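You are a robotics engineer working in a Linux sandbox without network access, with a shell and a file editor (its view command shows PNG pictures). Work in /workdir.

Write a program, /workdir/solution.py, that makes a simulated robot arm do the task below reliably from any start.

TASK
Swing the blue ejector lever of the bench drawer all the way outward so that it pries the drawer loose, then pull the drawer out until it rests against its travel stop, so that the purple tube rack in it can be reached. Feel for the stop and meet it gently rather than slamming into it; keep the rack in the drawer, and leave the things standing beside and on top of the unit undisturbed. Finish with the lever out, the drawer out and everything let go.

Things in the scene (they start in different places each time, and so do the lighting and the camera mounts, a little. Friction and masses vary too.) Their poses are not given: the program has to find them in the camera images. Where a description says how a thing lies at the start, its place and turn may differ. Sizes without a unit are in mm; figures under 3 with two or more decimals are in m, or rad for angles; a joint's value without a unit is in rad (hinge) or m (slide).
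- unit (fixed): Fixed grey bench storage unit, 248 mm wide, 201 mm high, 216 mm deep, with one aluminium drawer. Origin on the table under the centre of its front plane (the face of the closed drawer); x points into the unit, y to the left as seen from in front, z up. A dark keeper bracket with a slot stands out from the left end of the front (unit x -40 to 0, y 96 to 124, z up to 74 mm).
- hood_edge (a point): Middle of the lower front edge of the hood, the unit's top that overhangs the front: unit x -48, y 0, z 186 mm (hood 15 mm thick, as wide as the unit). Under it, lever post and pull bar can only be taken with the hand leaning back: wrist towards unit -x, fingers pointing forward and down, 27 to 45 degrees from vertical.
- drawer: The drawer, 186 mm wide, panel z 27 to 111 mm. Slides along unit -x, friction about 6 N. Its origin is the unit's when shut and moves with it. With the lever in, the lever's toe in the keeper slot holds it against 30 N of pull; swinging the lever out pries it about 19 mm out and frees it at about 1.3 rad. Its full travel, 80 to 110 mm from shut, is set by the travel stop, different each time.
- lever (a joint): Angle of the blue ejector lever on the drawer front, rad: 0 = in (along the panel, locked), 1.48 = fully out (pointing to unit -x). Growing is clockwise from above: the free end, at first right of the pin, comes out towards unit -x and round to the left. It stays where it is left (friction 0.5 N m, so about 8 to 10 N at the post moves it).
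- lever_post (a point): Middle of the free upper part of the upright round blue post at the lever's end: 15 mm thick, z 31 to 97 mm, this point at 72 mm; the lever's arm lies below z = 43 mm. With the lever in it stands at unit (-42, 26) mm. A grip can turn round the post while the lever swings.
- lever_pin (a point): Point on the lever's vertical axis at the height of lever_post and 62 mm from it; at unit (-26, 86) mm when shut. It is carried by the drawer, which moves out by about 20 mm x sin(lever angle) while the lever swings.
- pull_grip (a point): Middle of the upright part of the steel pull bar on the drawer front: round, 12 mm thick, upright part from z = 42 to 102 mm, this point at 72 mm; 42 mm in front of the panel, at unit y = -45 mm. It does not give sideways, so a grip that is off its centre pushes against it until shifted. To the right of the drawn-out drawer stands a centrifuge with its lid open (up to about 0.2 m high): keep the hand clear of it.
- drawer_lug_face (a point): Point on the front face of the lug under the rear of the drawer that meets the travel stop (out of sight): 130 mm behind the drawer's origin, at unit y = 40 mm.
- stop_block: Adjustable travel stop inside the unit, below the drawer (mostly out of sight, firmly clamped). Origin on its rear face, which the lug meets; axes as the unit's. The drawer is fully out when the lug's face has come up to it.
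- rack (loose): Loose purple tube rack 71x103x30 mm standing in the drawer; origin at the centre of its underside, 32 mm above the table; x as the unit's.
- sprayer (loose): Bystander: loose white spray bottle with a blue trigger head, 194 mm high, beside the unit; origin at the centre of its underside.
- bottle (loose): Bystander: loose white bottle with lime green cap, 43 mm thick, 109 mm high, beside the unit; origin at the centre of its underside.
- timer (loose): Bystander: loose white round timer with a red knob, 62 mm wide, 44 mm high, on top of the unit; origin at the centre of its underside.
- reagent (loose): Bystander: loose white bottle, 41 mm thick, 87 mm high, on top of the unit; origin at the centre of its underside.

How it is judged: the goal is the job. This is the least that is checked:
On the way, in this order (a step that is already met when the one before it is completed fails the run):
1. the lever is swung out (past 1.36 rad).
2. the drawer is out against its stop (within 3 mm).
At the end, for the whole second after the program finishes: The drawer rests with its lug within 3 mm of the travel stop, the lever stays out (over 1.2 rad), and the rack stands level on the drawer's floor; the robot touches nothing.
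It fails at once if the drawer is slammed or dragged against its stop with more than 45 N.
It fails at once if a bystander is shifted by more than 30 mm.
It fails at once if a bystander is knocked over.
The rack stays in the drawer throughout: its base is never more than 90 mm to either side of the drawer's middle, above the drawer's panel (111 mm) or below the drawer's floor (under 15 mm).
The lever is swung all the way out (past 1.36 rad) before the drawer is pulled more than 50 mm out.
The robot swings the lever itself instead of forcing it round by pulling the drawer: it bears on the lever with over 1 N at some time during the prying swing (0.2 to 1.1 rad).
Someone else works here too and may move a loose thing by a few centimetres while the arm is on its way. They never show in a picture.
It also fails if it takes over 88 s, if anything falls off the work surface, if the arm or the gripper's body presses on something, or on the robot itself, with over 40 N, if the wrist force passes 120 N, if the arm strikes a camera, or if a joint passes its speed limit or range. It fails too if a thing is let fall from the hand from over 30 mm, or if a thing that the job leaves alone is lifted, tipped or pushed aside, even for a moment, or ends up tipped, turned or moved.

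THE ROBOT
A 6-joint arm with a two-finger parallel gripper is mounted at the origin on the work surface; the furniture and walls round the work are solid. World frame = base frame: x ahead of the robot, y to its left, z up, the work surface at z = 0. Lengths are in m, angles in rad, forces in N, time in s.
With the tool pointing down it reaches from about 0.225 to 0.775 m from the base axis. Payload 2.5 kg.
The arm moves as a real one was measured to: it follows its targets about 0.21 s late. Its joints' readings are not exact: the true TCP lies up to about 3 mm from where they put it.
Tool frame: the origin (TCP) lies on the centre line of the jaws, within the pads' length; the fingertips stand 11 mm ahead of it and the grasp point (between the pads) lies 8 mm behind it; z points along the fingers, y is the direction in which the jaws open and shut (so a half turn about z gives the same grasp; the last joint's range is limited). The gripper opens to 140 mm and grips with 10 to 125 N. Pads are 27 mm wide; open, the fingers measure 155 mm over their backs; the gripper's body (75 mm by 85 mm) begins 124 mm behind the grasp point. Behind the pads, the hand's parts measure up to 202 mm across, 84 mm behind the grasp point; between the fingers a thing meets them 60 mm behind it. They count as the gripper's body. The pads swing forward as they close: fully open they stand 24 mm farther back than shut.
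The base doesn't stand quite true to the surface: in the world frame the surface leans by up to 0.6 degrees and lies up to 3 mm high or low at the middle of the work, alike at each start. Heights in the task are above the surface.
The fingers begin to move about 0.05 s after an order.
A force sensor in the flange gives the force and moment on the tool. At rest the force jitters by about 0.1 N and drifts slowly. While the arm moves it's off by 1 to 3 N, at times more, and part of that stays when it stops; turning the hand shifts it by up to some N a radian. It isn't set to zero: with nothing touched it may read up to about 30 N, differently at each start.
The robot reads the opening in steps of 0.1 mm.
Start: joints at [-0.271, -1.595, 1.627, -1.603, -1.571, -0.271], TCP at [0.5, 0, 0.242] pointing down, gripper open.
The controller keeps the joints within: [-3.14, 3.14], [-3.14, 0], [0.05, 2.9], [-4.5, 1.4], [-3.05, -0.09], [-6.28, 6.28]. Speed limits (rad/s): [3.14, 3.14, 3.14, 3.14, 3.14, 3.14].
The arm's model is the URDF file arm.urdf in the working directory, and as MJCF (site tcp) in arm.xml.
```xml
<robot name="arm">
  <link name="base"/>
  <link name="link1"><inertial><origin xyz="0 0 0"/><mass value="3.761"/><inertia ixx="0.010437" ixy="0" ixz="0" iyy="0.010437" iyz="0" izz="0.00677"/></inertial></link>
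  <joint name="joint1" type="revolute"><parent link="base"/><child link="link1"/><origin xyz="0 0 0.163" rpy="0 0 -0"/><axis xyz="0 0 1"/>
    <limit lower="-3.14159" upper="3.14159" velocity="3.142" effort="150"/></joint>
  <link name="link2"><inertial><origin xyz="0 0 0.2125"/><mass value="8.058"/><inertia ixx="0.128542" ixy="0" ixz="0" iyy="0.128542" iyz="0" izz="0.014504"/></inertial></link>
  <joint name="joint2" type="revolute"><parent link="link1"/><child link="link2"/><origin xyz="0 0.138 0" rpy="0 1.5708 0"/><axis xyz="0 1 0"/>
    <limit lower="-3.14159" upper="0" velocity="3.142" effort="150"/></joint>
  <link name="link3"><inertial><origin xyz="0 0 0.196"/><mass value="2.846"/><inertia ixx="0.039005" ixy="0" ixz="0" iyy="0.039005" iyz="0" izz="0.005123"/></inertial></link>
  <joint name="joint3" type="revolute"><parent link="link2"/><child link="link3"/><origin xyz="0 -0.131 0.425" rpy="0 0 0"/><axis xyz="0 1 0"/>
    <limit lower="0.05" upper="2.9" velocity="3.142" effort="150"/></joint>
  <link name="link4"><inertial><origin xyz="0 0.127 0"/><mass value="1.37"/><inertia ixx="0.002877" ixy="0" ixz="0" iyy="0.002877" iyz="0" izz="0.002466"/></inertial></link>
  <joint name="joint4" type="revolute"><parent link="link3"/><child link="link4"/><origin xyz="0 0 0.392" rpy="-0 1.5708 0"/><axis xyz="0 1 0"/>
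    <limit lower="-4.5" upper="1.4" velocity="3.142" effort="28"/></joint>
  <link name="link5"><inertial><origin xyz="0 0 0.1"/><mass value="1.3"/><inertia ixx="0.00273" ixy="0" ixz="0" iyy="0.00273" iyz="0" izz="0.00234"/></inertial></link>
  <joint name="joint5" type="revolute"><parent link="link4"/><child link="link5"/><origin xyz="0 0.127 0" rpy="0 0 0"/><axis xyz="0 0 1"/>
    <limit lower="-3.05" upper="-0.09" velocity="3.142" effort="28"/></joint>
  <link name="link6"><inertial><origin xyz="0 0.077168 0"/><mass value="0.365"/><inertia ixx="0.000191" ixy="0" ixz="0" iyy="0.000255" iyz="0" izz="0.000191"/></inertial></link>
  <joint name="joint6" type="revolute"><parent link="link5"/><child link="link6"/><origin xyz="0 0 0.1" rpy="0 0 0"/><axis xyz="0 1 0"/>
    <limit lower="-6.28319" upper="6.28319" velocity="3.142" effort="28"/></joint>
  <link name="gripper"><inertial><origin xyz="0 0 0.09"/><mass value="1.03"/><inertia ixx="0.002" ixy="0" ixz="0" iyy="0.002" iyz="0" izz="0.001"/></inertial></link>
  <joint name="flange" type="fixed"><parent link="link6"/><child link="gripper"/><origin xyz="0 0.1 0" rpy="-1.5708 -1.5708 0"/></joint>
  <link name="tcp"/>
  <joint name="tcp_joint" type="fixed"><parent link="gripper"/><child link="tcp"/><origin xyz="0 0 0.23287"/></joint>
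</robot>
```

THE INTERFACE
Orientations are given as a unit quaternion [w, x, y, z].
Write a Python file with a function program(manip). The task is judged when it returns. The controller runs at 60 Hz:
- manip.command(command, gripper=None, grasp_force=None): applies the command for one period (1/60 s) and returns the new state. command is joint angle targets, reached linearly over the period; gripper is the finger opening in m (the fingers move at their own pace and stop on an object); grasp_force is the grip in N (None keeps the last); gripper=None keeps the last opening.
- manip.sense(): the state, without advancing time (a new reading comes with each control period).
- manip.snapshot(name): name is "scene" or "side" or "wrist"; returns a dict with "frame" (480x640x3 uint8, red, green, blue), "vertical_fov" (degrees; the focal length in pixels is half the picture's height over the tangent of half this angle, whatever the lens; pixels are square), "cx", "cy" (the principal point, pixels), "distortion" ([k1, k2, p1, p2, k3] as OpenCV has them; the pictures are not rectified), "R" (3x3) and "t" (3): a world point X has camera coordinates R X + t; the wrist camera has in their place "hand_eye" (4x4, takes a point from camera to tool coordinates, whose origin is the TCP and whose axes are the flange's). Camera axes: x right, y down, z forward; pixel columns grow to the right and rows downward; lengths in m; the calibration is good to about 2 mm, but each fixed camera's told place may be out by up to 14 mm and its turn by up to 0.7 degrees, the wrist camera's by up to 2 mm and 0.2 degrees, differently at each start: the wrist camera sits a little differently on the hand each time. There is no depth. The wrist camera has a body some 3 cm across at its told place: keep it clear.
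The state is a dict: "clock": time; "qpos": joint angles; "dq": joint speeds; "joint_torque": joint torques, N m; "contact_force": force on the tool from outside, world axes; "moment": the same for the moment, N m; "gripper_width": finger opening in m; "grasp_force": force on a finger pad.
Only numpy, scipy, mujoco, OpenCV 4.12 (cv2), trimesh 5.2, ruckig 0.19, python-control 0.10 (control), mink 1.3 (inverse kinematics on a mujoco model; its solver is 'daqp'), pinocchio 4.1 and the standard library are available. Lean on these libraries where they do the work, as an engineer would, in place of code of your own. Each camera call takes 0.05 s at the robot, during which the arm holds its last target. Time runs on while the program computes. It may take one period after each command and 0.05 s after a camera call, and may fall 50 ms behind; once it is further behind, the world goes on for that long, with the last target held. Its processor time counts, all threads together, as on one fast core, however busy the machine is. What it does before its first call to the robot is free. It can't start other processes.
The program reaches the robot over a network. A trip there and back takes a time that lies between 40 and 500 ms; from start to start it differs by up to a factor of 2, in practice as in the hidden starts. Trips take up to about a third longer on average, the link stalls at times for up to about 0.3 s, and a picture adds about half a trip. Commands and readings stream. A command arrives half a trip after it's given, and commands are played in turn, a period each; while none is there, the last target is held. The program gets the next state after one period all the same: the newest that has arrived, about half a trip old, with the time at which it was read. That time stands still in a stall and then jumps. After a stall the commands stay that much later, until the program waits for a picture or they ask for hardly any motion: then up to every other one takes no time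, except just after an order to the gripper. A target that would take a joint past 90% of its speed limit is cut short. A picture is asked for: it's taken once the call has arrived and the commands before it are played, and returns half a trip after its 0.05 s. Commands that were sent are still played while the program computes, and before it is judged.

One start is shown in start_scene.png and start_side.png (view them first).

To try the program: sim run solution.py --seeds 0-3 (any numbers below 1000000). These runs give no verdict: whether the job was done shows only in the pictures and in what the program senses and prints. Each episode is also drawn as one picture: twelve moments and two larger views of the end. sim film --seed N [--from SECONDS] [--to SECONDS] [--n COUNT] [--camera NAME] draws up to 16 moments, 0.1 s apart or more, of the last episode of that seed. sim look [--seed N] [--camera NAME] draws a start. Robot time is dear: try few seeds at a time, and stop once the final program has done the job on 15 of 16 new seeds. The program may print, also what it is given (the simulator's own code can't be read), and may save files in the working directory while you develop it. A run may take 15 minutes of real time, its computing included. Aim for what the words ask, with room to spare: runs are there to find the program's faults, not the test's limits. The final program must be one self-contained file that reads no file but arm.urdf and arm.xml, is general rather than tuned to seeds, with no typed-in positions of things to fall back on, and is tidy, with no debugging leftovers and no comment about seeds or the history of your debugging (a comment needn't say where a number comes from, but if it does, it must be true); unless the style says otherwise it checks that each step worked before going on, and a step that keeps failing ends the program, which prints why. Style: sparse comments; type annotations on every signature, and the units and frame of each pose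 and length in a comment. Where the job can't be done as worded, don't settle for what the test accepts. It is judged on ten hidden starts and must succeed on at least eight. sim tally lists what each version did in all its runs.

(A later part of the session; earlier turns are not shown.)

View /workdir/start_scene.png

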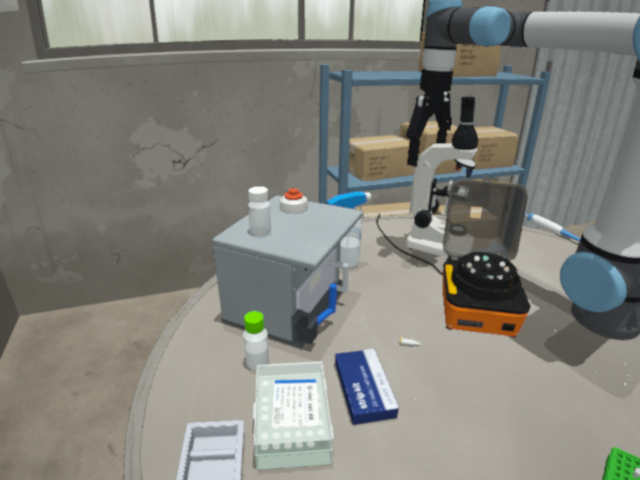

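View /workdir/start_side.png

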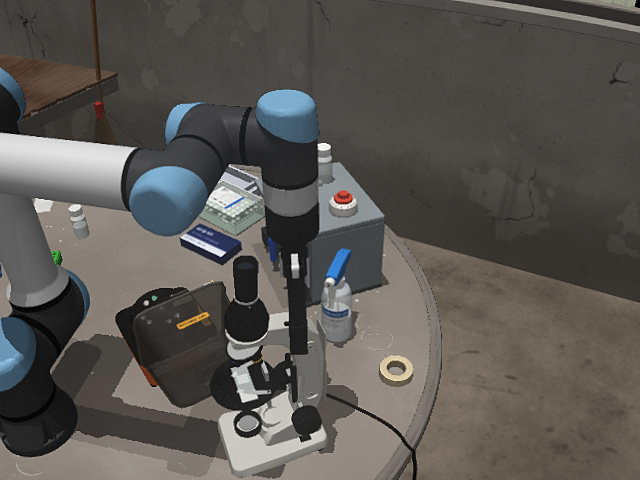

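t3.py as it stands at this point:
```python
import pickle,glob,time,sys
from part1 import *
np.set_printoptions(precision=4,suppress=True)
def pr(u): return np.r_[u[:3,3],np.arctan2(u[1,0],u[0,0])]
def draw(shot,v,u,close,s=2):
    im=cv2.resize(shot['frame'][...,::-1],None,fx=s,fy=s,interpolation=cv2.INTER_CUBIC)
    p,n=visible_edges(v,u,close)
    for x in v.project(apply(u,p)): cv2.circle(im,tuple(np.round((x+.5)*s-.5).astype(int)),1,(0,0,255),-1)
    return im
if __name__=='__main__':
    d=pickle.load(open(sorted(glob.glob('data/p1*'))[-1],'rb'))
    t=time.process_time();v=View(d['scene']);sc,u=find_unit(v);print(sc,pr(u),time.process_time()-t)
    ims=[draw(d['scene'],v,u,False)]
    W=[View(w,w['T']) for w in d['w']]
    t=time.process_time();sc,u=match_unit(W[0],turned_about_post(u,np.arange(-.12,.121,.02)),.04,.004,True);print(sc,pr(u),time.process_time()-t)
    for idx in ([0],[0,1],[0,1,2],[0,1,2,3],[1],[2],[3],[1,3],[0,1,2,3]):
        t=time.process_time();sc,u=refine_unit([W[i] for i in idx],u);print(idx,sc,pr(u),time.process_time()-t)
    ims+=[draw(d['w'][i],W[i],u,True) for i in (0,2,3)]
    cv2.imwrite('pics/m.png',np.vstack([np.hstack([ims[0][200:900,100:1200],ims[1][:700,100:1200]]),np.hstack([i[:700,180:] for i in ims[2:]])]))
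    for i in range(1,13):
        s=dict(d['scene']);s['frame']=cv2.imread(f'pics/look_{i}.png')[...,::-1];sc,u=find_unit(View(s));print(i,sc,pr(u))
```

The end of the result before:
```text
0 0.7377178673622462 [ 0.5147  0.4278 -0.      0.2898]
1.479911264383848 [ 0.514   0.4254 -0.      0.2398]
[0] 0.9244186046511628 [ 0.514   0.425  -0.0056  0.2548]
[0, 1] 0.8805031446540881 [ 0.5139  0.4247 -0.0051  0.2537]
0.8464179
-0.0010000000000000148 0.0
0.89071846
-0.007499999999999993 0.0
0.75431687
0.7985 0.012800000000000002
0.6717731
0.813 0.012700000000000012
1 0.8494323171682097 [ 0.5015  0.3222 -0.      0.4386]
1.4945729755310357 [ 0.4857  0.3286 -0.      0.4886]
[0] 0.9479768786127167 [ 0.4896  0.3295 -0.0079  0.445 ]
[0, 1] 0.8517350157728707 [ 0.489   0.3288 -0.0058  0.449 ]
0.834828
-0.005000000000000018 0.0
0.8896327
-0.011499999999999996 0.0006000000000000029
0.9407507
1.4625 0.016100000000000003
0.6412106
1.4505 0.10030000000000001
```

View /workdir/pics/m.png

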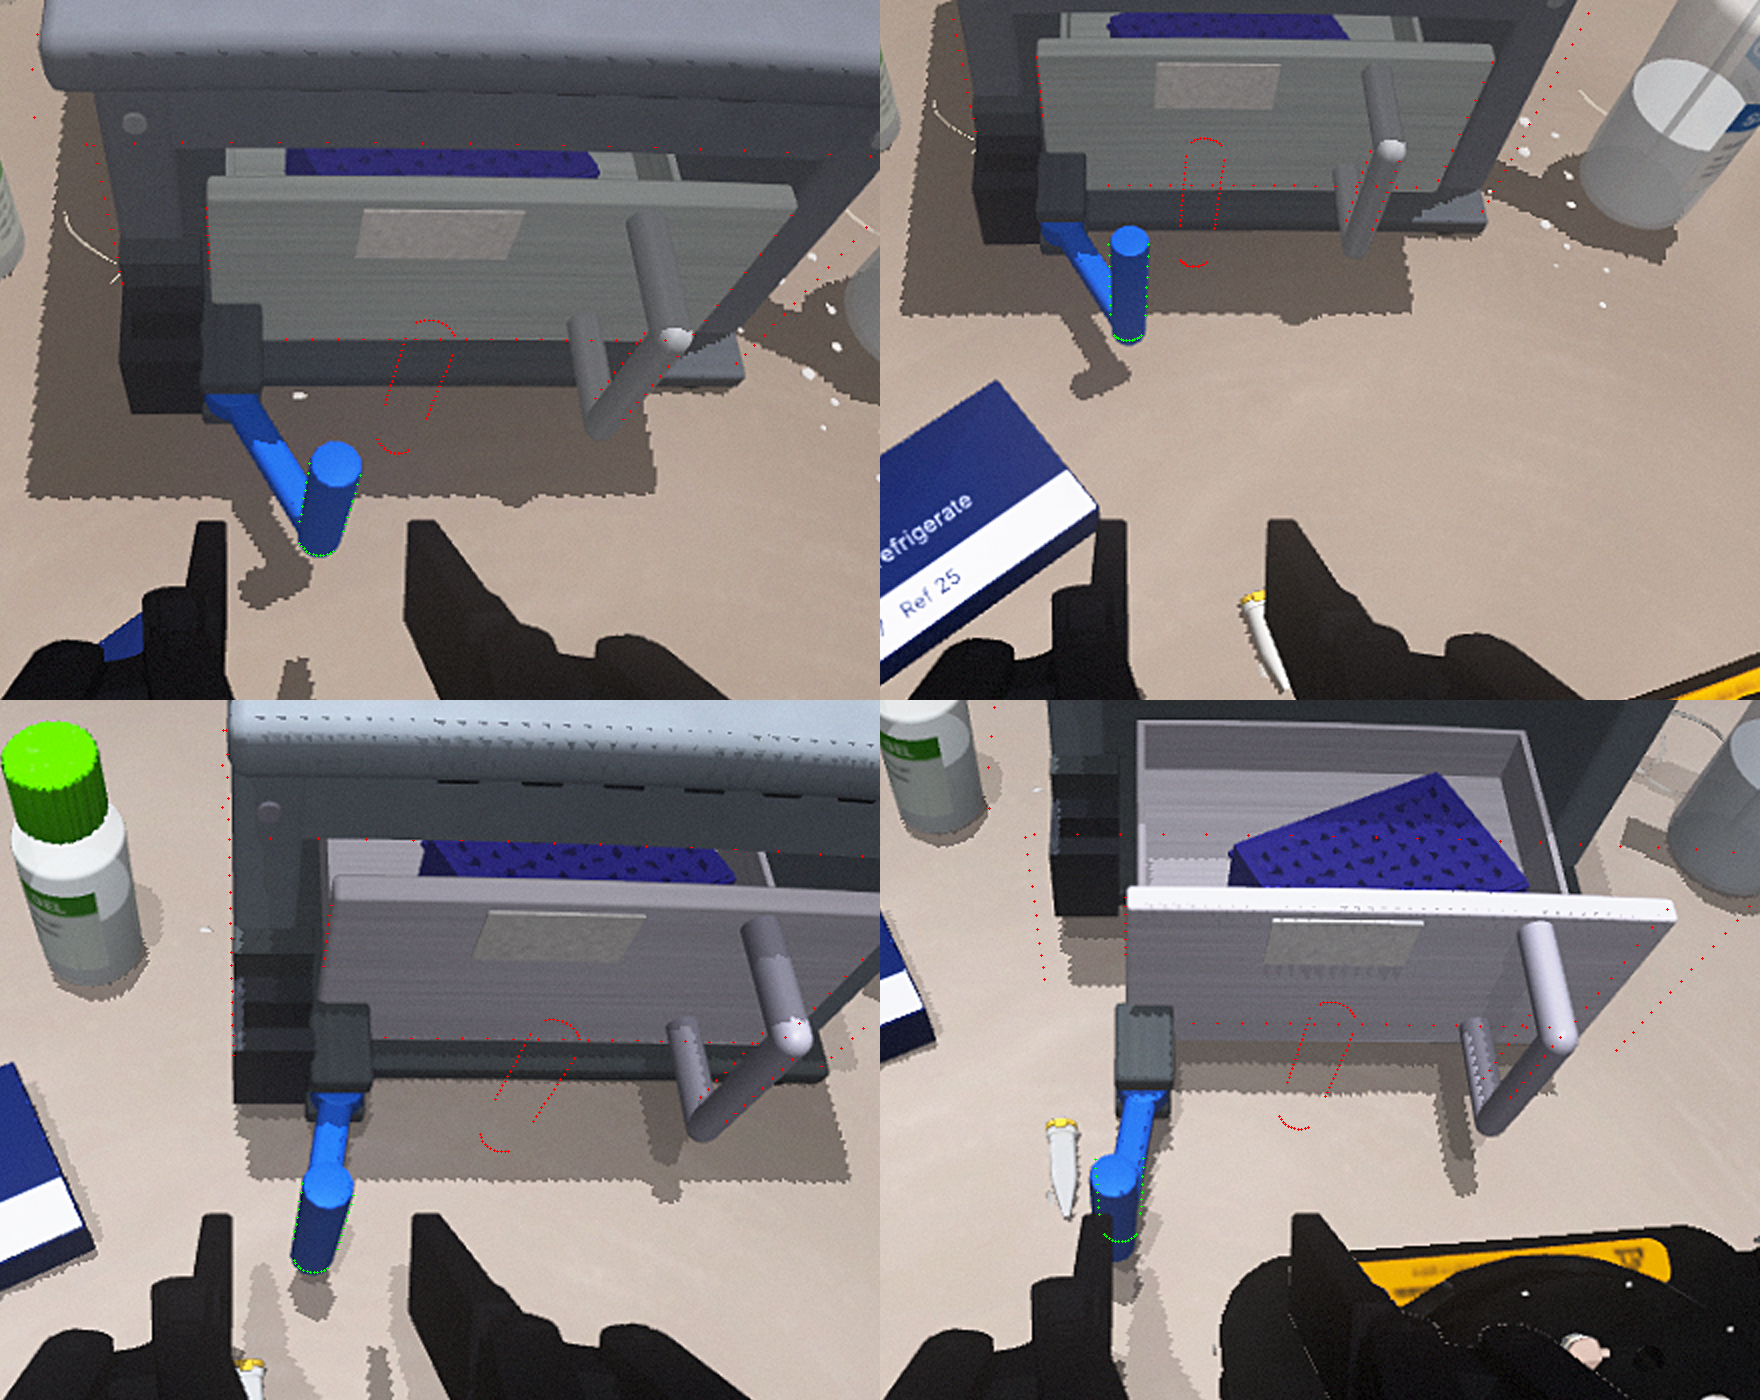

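```bash
cd /workdir; cat > sweep.py <<'E'
import re,itertools,sys
exec(open('part1.py').read()+open('part2.py').read())
x=open('arm.xml').read()
def add(j,g):
    global x
    x=re.sub(r'(<joint name="%s"[^>]*>)'%j,r'\1'+g,x)
C='<geom name="%s" type="capsule" size="%s" pos="%s" quat="%s"/>'
Q='1 1 0 0';I='1 0 0 0'
add('joint1',C%('sh','.06 .06','0 0 -.04',I));add('joint2',C%('ua0','.06 .06','0 -.04 0',Q)+C%('ua','.054 .2','0 0 .2',I))
add('joint3',C%('fa0','.055 .06','0 .08 0',Q)+C%('fa','.042 .19','0 0 .2',I));add('joint4',C%('w1','.045 .07','0 .05 0',Q))
add('joint5',C%('w2','.045 .06','0 0 .05',I)+C%('w2b','.045 .04','0 .02 .1',Q))
x=x.replace('<site name="tcp"','<geom name="body" type="capsule" size=".045 .05" pos="0 0 .03"/><geom name="kn" type="box" size=".02 .075 .035" pos="0 0 .125"/><geom name="fi" type="box" size=".014 .04 .042" pos="0 0 .2"/><geom name="cam" type="sphere" size=".02" pos=".0725 -.018 .02"/><site name="tcp"')
x=x.replace('<worldbody>','''<worldbody><geom name="cb" type="box" size=".078 .08 .035" pos=".245 .186 .035" euler="0 0 .54"/><geom name="rot" type="cylinder" size=".065 .065" pos=".243 .19 .065"/>
<geom name="lid" type="box" size=".08 .025 .085" pos=".305 .085 .15" euler="0 0 .54"/><geom name="mic" type="capsule" size=".04 .17" pos=".39 -.03 .19"/>''')
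M=mujoco.MjModel.from_xml_string(x);D=mujoco.MjData(M)
pairs=[(a,b) for a in('w1','w2','w2b','body','kn','fi','cam') for b in('sh','ua0','ua','cb','rot','lid','mic')]+[(a,'fa') for a in('body','kn','cam')]+[(a,b) for a in('fa','ua') for b in('lid','mic')]
ids=[(M.geom(a).id,M.geom(b).id) for a,b in pairs]
class Fake:
    def __init__(s): s.q=np.array([-0.271,-1.595,1.627,-1.603,-1.571,-0.271]);s.Q=[]
    def sense(s): return dict(qpos=s.q,contact_force=np.zeros(3))
    def command(s,q,**k): s.q=q;s.Q.append(q);return s.sense()
def run(X,Y,yaw,turn):
    u=placed([X,Y,-.005],yaw);f=Fake();a=Arm(f);ov=hand_pose(u,POST,.16);res=[]
    for n,T in [('up',placed(.2*UP,0)@a.target),('tr',placed((.44-ov[2,3])*UP,0)@ov),('ov',ov),('post',hand_pose(u,POST)),('out',hand_pose(u,post_at(1.5,.026))),('back',hand_pose(u,post_at(1.5,.026),.065)),('pre',hand_pose(u,BAR+.02*OUTWARD,.065,turn)),('bar',hand_pose(u,BAR+.02*OUTWARD,0,turn)),('pull',hand_pose(u,BAR+.112*OUTWARD,0,turn)),('lift',hand_pose(u,BAR+.112*OUTWARD+.07*UP,0,turn)),('look',hand_pose(u,post_at(1.48,.125)+.0*UP,.09,-.5))]:
        f.Q=[f.q]
        try:a.move(T,.35 if n=='tr' else .25)
        except Failure: res.append((-1,n,'ik'));break
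        best=(9,)
        for q in f.Q[::6]+f.Q[-1:]:
            D.qpos[:]=q;mujoco.mj_kinematics(M,D)
            for p,(i,j) in zip(pairs,ids):
                if n=='up' and p[1]=='mic':continue
                best=min(best,(round(mujoco.mj_geomDistance(M,D,i,j,.2,None),3),n,p))
        res.append(best+(round(np.abs(np.diff(f.Q,axis=0)).max()*60,1),))
    return res
for X,Y,yaw in [(.489,.329,.45)]+list(itertools.product((.46,.55),(.32,.45),(.1,.4,.62))):
    for turn in (-.3,-.45):
        r=run(X,Y,yaw,turn);print(X,Y,yaw,turn,sorted(r)[:2],'vmax',max(k[-1] for k in r if k[0]>-1))
E
python sweep.py
```

```text
0.489 0.329 0.45 -0.3 [(-0.008, 'look', ('fi', 'rot'), np.float64(1.3)), (-0.004, 'bar', ('w1', 'lid'), np.float64(0.5))] vmax 1.3
0.489 0.329 0.45 -0.45 [(-0.009, 'look', ('fi', 'rot'), np.float64(1.0)), (-0.005, 'lift', ('kn', 'rot'), np.float64(0.7))] vmax 1.0
0.46 0.32 0.1 -0.3 [(-0.023, 'lift', ('fi', 'rot'), np.float64(0.6)), (-0.023, 'pull', ('fi', 'rot'), np.float64(0.3))] vmax 1.2
0.46 0.32 0.1 -0.45 [(-0.024, 'lift', ('fi', 'cb'), np.float64(0.6)), (-0.024, 'pull', ('fi', 'cb'), np.float64(0.3))] vmax 1.2
0.46 0.32 0.4 -0.3 [(-0.021, 'lift', ('kn', 'rot'), np.float64(0.8)), (-0.021, 'pull', ('kn', 'rot'), np.float64(0.6))] vmax 1.4
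0.46 0.32 0.4 -0.45 [(-0.024, 'lift', ('fi', 'rot'), np.float64(0.7)), (-0.024, 'pull', ('fi', 'rot'), np.float64(0.5))] vmax 1.1
0.46 0.32 0.62 -0.3 [(-0.029, 'lift', ('kn', 'lid'), np.float64(0.8)), (-0.029, 'look', ('kn', 'lid'), np.float64(1.5))] vmax 1.5
0.46 0.32 0.62 -0.45 [(-0.023, 'lift', ('kn', 'lid'), np.float64(0.8)), (-0.023, 'look', ('kn', 'lid'), np.float64(1.2))] vmax 1.2
0.46 0.45 0.1 -0.3 [(0.052, 'pull', ('kn', 'cb'), np.float64(0.3)), (0.057, 'lift', ('kn', 'cb'), np.float64(0.5))] vmax 1.1
0.46 0.45 0.1 -0.45 [(0.059, 'look', ('body', 'fa'), np.float64(0.6)), (0.06, 'lift', ('body', 'fa'), np.float64(0.4))] vmax 1.1
0.46 0.45 0.4 -0.3 [(0.0, 'bar', ('fi', 'cb'), np.float64(0.4)), (0.0, 'lift', ('fi', 'cb'), np.float64(0.6))] vmax 1.1
0.46 0.45 0.4 -0.45 [(0.0, 'lift', ('kn', 'cb'), np.float64(0.5)), (0.0, 'look', ('kn', 'cb'), np.float64(0.8))] vmax 1.0
0.46 0.45 0.62 -0.3 [(0.0, 'bar', ('fi', 'cb'), np.float64(0.4)), (0.0, 'lift', ('kn', 'lid'), np.float64(0.6))] vmax 1.1
0.46 0.45 0.62 -0.45 [(0.0, 'bar', ('kn', 'cb'), np.float64(0.4)), (0.0, 'lift', ('fi', 'cb'), np.float64(0.6))] vmax 0.9
0.55 0.32 0.1 -0.3 [(0.0, 'lift', ('fi', 'cb'), np.float64(0.6)), (0.0, 'post', ('fi', 'cb'), np.float64(0.7))] vmax 1.0
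0.55 0.32 0.1 -0.45 [(0.0, 'bar', ('fi', 'cb'), np.float64(0.4)), (0.0, 'post', ('fi', 'cb'), np.float64(0.7))] vmax 1.0
0.55 0.32 0.4 -0.3 [(-0.011, 'lift', ('kn', 'lid'), np.float64(0.7)), (-0.011, 'look', ('kn', 'lid'), np.float64(1.1))] vmax 1.1
0.55 0.32 0.4 -0.45 [(-0.004, 'out', ('w1', 'lid'), np.float64(0.4)), (-0.004, 'post', ('w1', 'lid'), np.float64(0.8))] vmax 1.0
0.55 0.32 0.62 -0.3 [(-0.029, 'lift', ('body', 'lid'), np.float64(0.7)), (-0.029, 'pull', ('body', 'lid'), np.float64(0.5))] vmax 1.0
0.55 0.32 0.62 -0.45 [(-0.023, 'look', ('kn', 'lid'), np.float64(0.8)), (-0.015, 'lift', ('body', 'lid'), np.float64(0.7))] vmax 0.9
0.55 0.45 0.1 -0.3 [(0.0, 'look', ('fi', 'cb'), np.float64(0.9)), (0.065, 'lift', ('body', 'fa'), np.float64(0.4))] vmax 0.9
0.55 0.45 0.1 -0.45 [(0.059, 'look', ('body', 'fa'), np.float64(0.6)), (0.062, 'lift', ('body', 'fa'), np.float64(0.4))] vmax 0.9
0.55 0.45 0.4 -0.3 [(0.0, 'look', ('fi', 'cb'), np.float64(1.0)), (0.027, 'bar', ('w1', 'lid'), np.float64(0.4))] vmax 1.0
0.55 0.45 0.4 -0.45 [(0.0, 'bar', ('fi', 'cb'), np.float64(0.3)), (0.0, 'lift', ('fi', 'cb'), np.float64(0.5))] vmax 0.8
0.55 0.45 0.62 -0.3 [(-0.003, 'lift', ('w1', 'lid'), np.float64(0.5)), (-0.003, 'pull', ('w1', 'lid'), np.float64(0.5))] vmax 0.9
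0.55 0.45 0.62 -0.45 [(0.0, 'bar', ('kn', 'cb'), np.float64(0.4)), (0.004, 'out', ('w1', 'lid'), np.float64(0.3))] vmax 0.9
```

```bash
cd /workdir; cat part1.py part2.py > try2.py; cat >> try2.py <<'E'

def program(manip):
    import pickle
    arm=Arm(manip);out=[]
    arm.move(placed(.2*UP,0)@arm.target)
    for p,yaw,lean in [((.40,.26,.42),.54,0),((.30,.30,.36),-1.0,.3),((.32,.34,.26),-1.0,.6),((.27,.22,.33),.54,0)]:
        T=np.eye(4);T[:3,:3]=Rotation.from_euler("ZYX",[yaw,-lean,np.pi]).as_matrix();T[:3,3]=p
        arm.move(T);arm.settle();out.append((manip.snapshot('wrist'),arm.pose()))
    pickle.dump(out,open('data/cen.pkl','wb'))
E
sim run try2.py --seeds 2-2; python -c "
import pickle,cv2,numpy as np
im=[cv2.resize((255*(s['frame'][...,::-1]/255)**.6).astype('uint8'),None,fx=1.5,fy=1.5) for s,T in pickle.load(open('data/cen.pkl','rb'))]
cv2.imwrite('pics/m.png',np.vstack([np.hstack(im[:2]),np.hstack(im[2:])]))"
```

View /workdir/pics/m.png

```text
seed 2: ran (16.42 s)
  peaks (forces smoothed over 0.04 s; joint_speed as a share of its limit): {'wrist_N': 0.86, 'joint_speed': 0.37}
seed 2 drawn, picture: /workdir/pics/film_5_2.png
1 run
```

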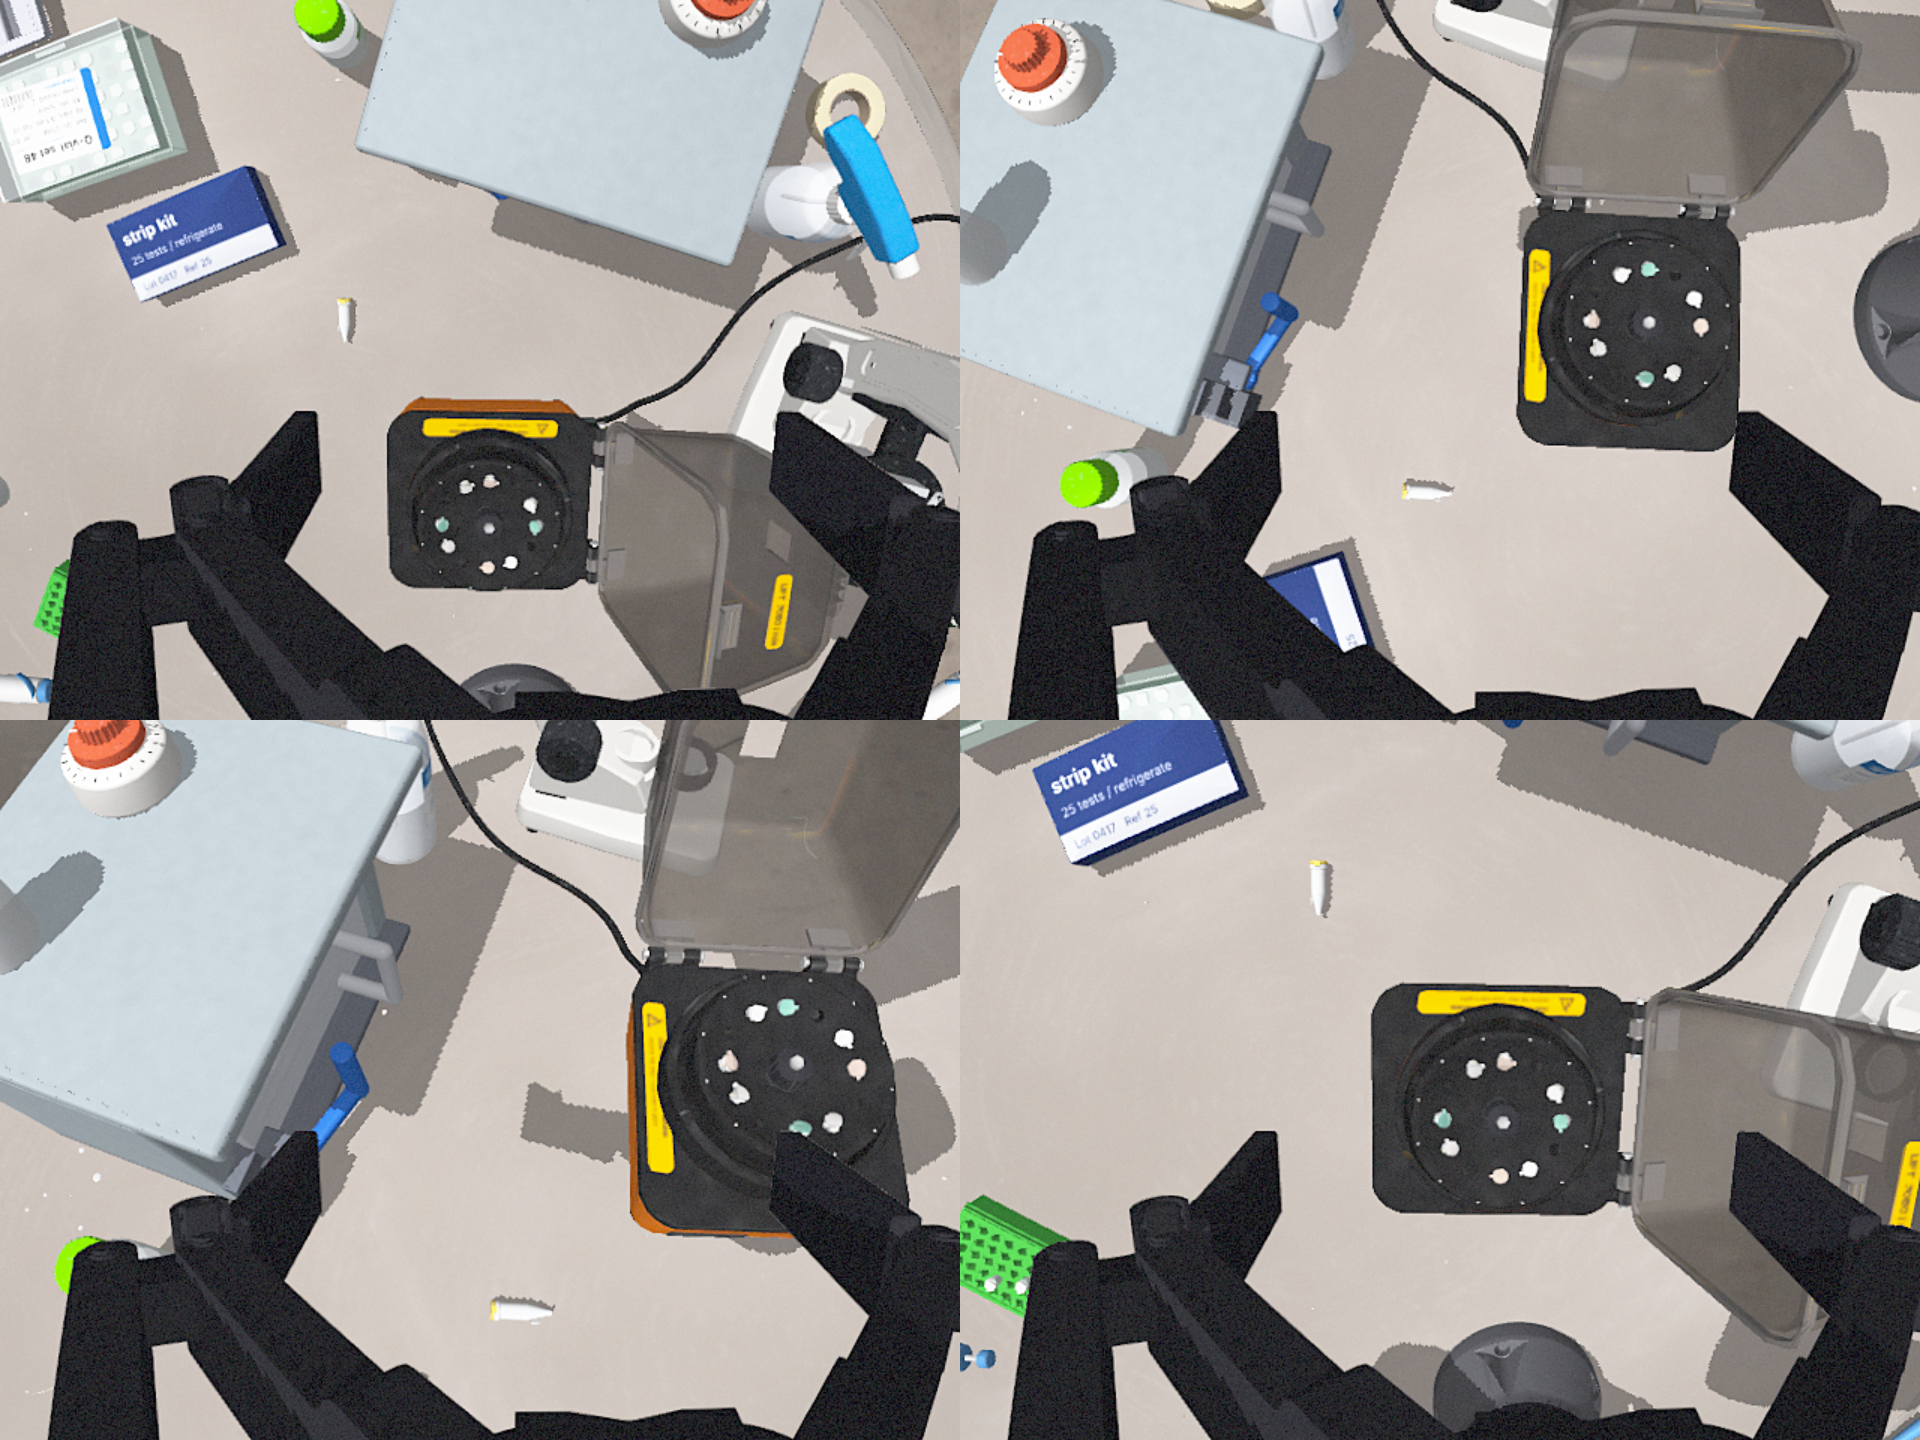

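```bash
cd /workdir; cat > t6.py <<'E'
from t3 import *
V=[View(s,T) for s,T in pickle.load(open('data/cen.pkl','rb'))]
def tri(*ps):
    M=0;r_=0
    for p in ps:
        v=V[(p[0]>=960)+2*(p[1]>=720)];o=v.pose[:3,3];r=normalised(v.point_at_height(np.array([p[0]%960,p[1]%720])/1.5,0)-o);P=np.eye(3)-np.outer(r,r);M=M+P;r_=r_+P@o
    return np.linalg.solve(M,r_)
print('hub',tri((489,527),(1649,322),(797,1063),(1503,1122)))
print('tube',tri((490,481),(1592,320),(729,1061),(1506,1061)))
print('stripe a',tri((425,427),(1534,400),(662,1171),(1420,1001)),'b',tri((556,429),(1540,252),(653,1005),(1584,1004)))
print('hingeL',tri((599,445),(1560,204),(672,957),(1636,1025)),'hingeR',tri((592,565),(1708,212),(838,965),(1624,1180)))
print('latch',tri((728,625),(1730,8),(1855,1195)),'lidcornerL',tri((712,490),(1578,20),(1835,1050)), 'lidcornerR',tri((1852,45),(1800,1335)))
for p in [(1372,983),(1373,1212),(1622,988),(1615,1214)]: print(V[3].point_at_height(np.array([p[0]%960,p[1]%720])/1.5,.07))
E
python t6.py
```

```text
hub [0.2313 0.1745 0.1128]
tube [0.2657 0.1942 0.1107]
stripe a [0.2657 0.259  0.0711] b [0.3215 0.1621 0.0709]
hingeL [0.328  0.1226 0.0711] hingeR [0.2289 0.0653 0.0724]
latch [0.3103 0.0494 0.2576] lidcornerL [0.3707 0.0842 0.2225] lidcornerR [0.2359 0.0049 0.2302]
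[0.2615 0.2917 0.07  ]
[0.1163 0.2084 0.07  ]
[0.3466 0.1436 0.07  ]
[0.2062 0.054  0.07  ]
```

```bash
cd /workdir; python - <<'E'
s=open('sweep.py').read()
import re
s=s.replace('<geom name="kn" type="box" size=".02 .075 .035" pos="0 0 .125"/><geom name="fi" type="box" size=".014 .04 .042" pos="0 0 .2"/>','<geom name="kn" type="capsule" size=".018" fromto="0 .06 .12 0 -.06 .12"/><geom name="fi" type="capsule" size=".015" fromto="0 .022 .23 0 .06 .13"/>')
s=s.replace('size=".078 .08 .035" pos=".245 .186 .035" euler="0 0 .54"','size=".08 .086 .036" pos=".232 .174 .036" euler="0 0 .52"').replace('size=".065 .065" pos=".243 .19 .065"','size=".062 .057" pos=".231 .175 .057"')
s=s.replace('size=".08 .025 .085" pos=".305 .085 .15" euler="0 0 .54"','size=".083 .03 .09" pos=".305 .046 .148" xyaxes=".868 .497 0 -.473 .825 .31"')
s=s.replace("(-.3,-.45)","(-.3,-.5)").replace("sorted(r)[:2]","[k[:3] for k in sorted(r)[:3]]")
s=s.replace("[(.489,.329,.45)]+list(itertools.product((.46,.55),(.32,.45),(.1,.4,.62)))","[(.489,.329,.45)]+list(itertools.product((.47,.55),(.32,.38,.45),(.1,.4,.62)))")
open('sweep.py','w').write(s)
E
python sweep.py
```

```text
0.489 0.329 0.45 -0.3 [(0.016, 'bar', ('w1', 'lid')), (0.016, 'pull', ('w1', 'lid')), (0.024, 'lift', ('fi', 'cb'))] vmax 1.3
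0.489 0.329 0.45 -0.5 [(0.019, 'lift', ('fi', 'rot')), (0.019, 'pull', ('fi', 'rot')), (0.025, 'look', ('fi', 'rot'))] vmax 0.9
0.47 0.32 0.1 -0.3 [(-0.011, 'lift', ('fi', 'rot')), (-0.011, 'pull', ('fi', 'rot')), (0.033, 'look', ('fi', 'rot'))] vmax 1.2
0.47 0.32 0.1 -0.5 [(-0.008, 'lift', ('fi', 'rot')), (-0.008, 'pull', ('fi', 'rot')), (0.031, 'look', ('fi', 'rot'))] vmax 1.2
0.47 0.32 0.4 -0.3 [(0.006, 'lift', ('fi', 'cb')), (0.006, 'pull', ('fi', 'cb')), (0.016, 'look', ('fi', 'rot'))] vmax 1.4
0.47 0.32 0.4 -0.5 [(-0.003, 'lift', ('fi', 'rot')), (-0.003, 'pull', ('fi', 'rot')), (0.015, 'look', ('fi', 'rot'))] vmax 1.0
0.47 0.32 0.62 -0.3 [(-0.001, 'bar', ('w1', 'lid')), (-0.001, 'lift', ('fi', 'lid')), (-0.001, 'pull', ('fi', 'lid'))] vmax 1.4
0.47 0.32 0.62 -0.5 [(0.006, 'look', ('fi', 'rot')), (0.007, 'lift', ('fi', 'lid')), (0.007, 'out', ('w1', 'lid'))] vmax 1.1
0.47 0.38 0.1 -0.3 [(0.023, 'lift', ('fi', 'cb')), (0.023, 'pull', ('fi', 'cb')), (0.059, 'look', ('body', 'fa'))] vmax 1.2
0.47 0.38 0.1 -0.5 [(0.022, 'lift', ('fi', 'cb')), (0.022, 'pull', ('fi', 'cb')), (0.059, 'look', ('body', 'fa'))] vmax 1.2
0.47 0.38 0.4 -0.3 [(0.016, 'lift', ('fi', 'rot')), (0.016, 'pull', ('fi', 'rot')), (0.053, 'look', ('fi', 'cb'))] vmax 1.2
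0.47 0.38 0.4 -0.5 [(0.013, 'lift', ('fi', 'rot')), (0.013, 'pull', ('fi', 'rot')), (0.052, 'look', ('fi', 'cb'))] vmax 1.0
0.47 0.38 0.62 -0.3 [(0.023, 'bar', ('w1', 'lid')), (0.023, 'pull', ('w1', 'lid')), (0.029, 'lift', ('body', 'rot'))] vmax 1.3
0.47 0.38 0.62 -0.5 [(0.029, 'lift', ('fi', 'rot')), (0.029, 'pull', ('fi', 'rot')), (0.034, 'out', ('w1', 'lid'))] vmax 0.9
0.47 0.45 0.1 -0.3 [(0.059, 'look', ('body', 'fa')), (0.062, 'lift', ('body', 'fa')), (0.062, 'pull', ('body', 'fa'))] vmax 1.1
0.47 0.45 0.1 -0.5 [(0.059, 'look', ('body', 'fa')), (0.06, 'bar', ('body', 'fa')), (0.06, 'lift', ('body', 'fa'))] vmax 1.1
0.47 0.45 0.4 -0.3 [(0.055, 'lift', ('fi', 'cb')), (0.055, 'pull', ('fi', 'cb')), (0.06, 'look', ('body', 'fa'))] vmax 1.0
0.47 0.45 0.4 -0.5 [(0.052, 'lift', ('fi', 'cb')), (0.052, 'pull', ('fi', 'cb')), (0.06, 'look', ('body', 'fa'))] vmax 1.0
0.47 0.45 0.62 -0.3 [(0.056, 'lift', ('kn', 'rot')), (0.056, 'pull', ('kn', 'rot')), (0.064, 'look', ('body', 'fa'))] vmax 1.1
0.47 0.45 0.62 -0.5 [(0.052, 'lift', ('kn', 'rot')), (0.052, 'pull', ('kn', 'rot')), (0.064, 'look', ('body', 'fa'))] vmax 0.8
0.55 0.32 0.1 -0.3 [(0.041, 'lift', ('kn', 'rot')), (0.041, 'pull', ('kn', 'rot')), (0.046, 'bar', ('w1', 'lid'))] vmax 1.0
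0.55 0.32 0.1 -0.5 [(0.041, 'lift', ('fi', 'rot')), (0.041, 'pull', ('fi', 'rot')), (0.05, 'out', ('w1', 'lid'))] vmax 1.0
0.55 0.32 0.4 -0.3 [(0.0, 'bar', ('w1', 'lid')), (0.0, 'pull', ('w1', 'lid')), (0.007, 'out', ('w1', 'lid'))] vmax 1.1
0.55 0.32 0.4 -0.5 [(0.007, 'out', ('w1', 'lid')), (0.007, 'post', ('w1', 'lid')), (0.02, 'bar', ('w1', 'lid'))] vmax 1.0
0.55 0.32 0.62 -0.3 [(-0.012, 'bar', ('w1', 'lid')), (-0.012, 'pull', ('w1', 'lid')), (-0.008, 'out', ('w1', 'lid'))] vmax 1.0
0.55 0.32 0.62 -0.5 [(-0.008, 'bar', ('w1', 'lid')), (-0.008, 'out', ('w1', 'lid')), (-0.008, 'post', ('w1', 'lid'))] vmax 0.9
0.55 0.38 0.1 -0.3 [(0.059, 'look', ('body', 'fa')), (0.067, 'lift', ('body', 'fa')), (0.067, 'pull', ('body', 'fa'))] vmax 1.0
0.55 0.38 0.1 -0.5 [(0.059, 'look', ('body', 'fa')), (0.063, 'bar', ('body', 'fa')), (0.063, 'lift', ('body', 'fa'))] vmax 1.0
0.55 0.38 0.4 -0.3 [(0.031, 'bar', ('w1', 'lid')), (0.031, 'pull', ('w1', 'lid')), (0.04, 'lift', ('w1', 'lid'))] vmax 1.0
0.55 0.38 0.4 -0.5 [(0.04, 'out', ('w1', 'lid')), (0.04, 'post', ('w1', 'lid')), (0.056, 'bar', ('w1', 'lid'))] vmax 0.9
0.55 0.38 0.62 -0.3 [(-0.002, 'bar', ('w1', 'lid')), (-0.002, 'pull', ('w1', 'lid')), (-0.001, 'lift', ('w1', 'lid'))] vmax 1.0
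0.55 0.38 0.62 -0.5 [(0.008, 'out', ('w1', 'lid')), (0.008, 'post', ('w1', 'lid')), (0.017, 'lift', ('w1', 'lid'))] vmax 0.9
0.55 0.45 0.1 -0.3 [(0.059, 'look', ('body', 'fa')), (0.065, 'lift', ('body', 'fa')), (0.065, 'pull', ('body', 'fa'))] vmax 0.9
0.55 0.45 0.1 -0.5 [(0.059, 'look', ('body', 'fa')), (0.061, 'lift', ('body', 'fa')), (0.061, 'pull', ('body', 'fa'))] vmax 0.9
0.55 0.45 0.4 -0.3 [(0.061, 'look', ('body', 'fa')), (0.078, 'bar', ('body', 'fa')), (0.078, 'lift', ('body', 'fa'))] vmax 1.0
0.55 0.45 0.4 -0.5 [(0.061, 'look', ('body', 'fa')), (0.07, 'bar', ('body', 'fa')), (0.07, 'lift', ('body', 'fa'))] vmax 0.8
0.55 0.45 0.62 -0.3 [(0.031, 'lift', ('w1', 'lid')), (0.031, 'pull', ('w1', 'lid')), (0.035, 'bar', ('w1', 'lid'))] vmax 0.9
0.55 0.45 0.62 -0.5 [(0.049, 'out', ('w1', 'lid')), (0.049, 'post', ('w1', 'lid')), (0.056, 'lift', ('w1', 'lid'))] vmax 0.9
```

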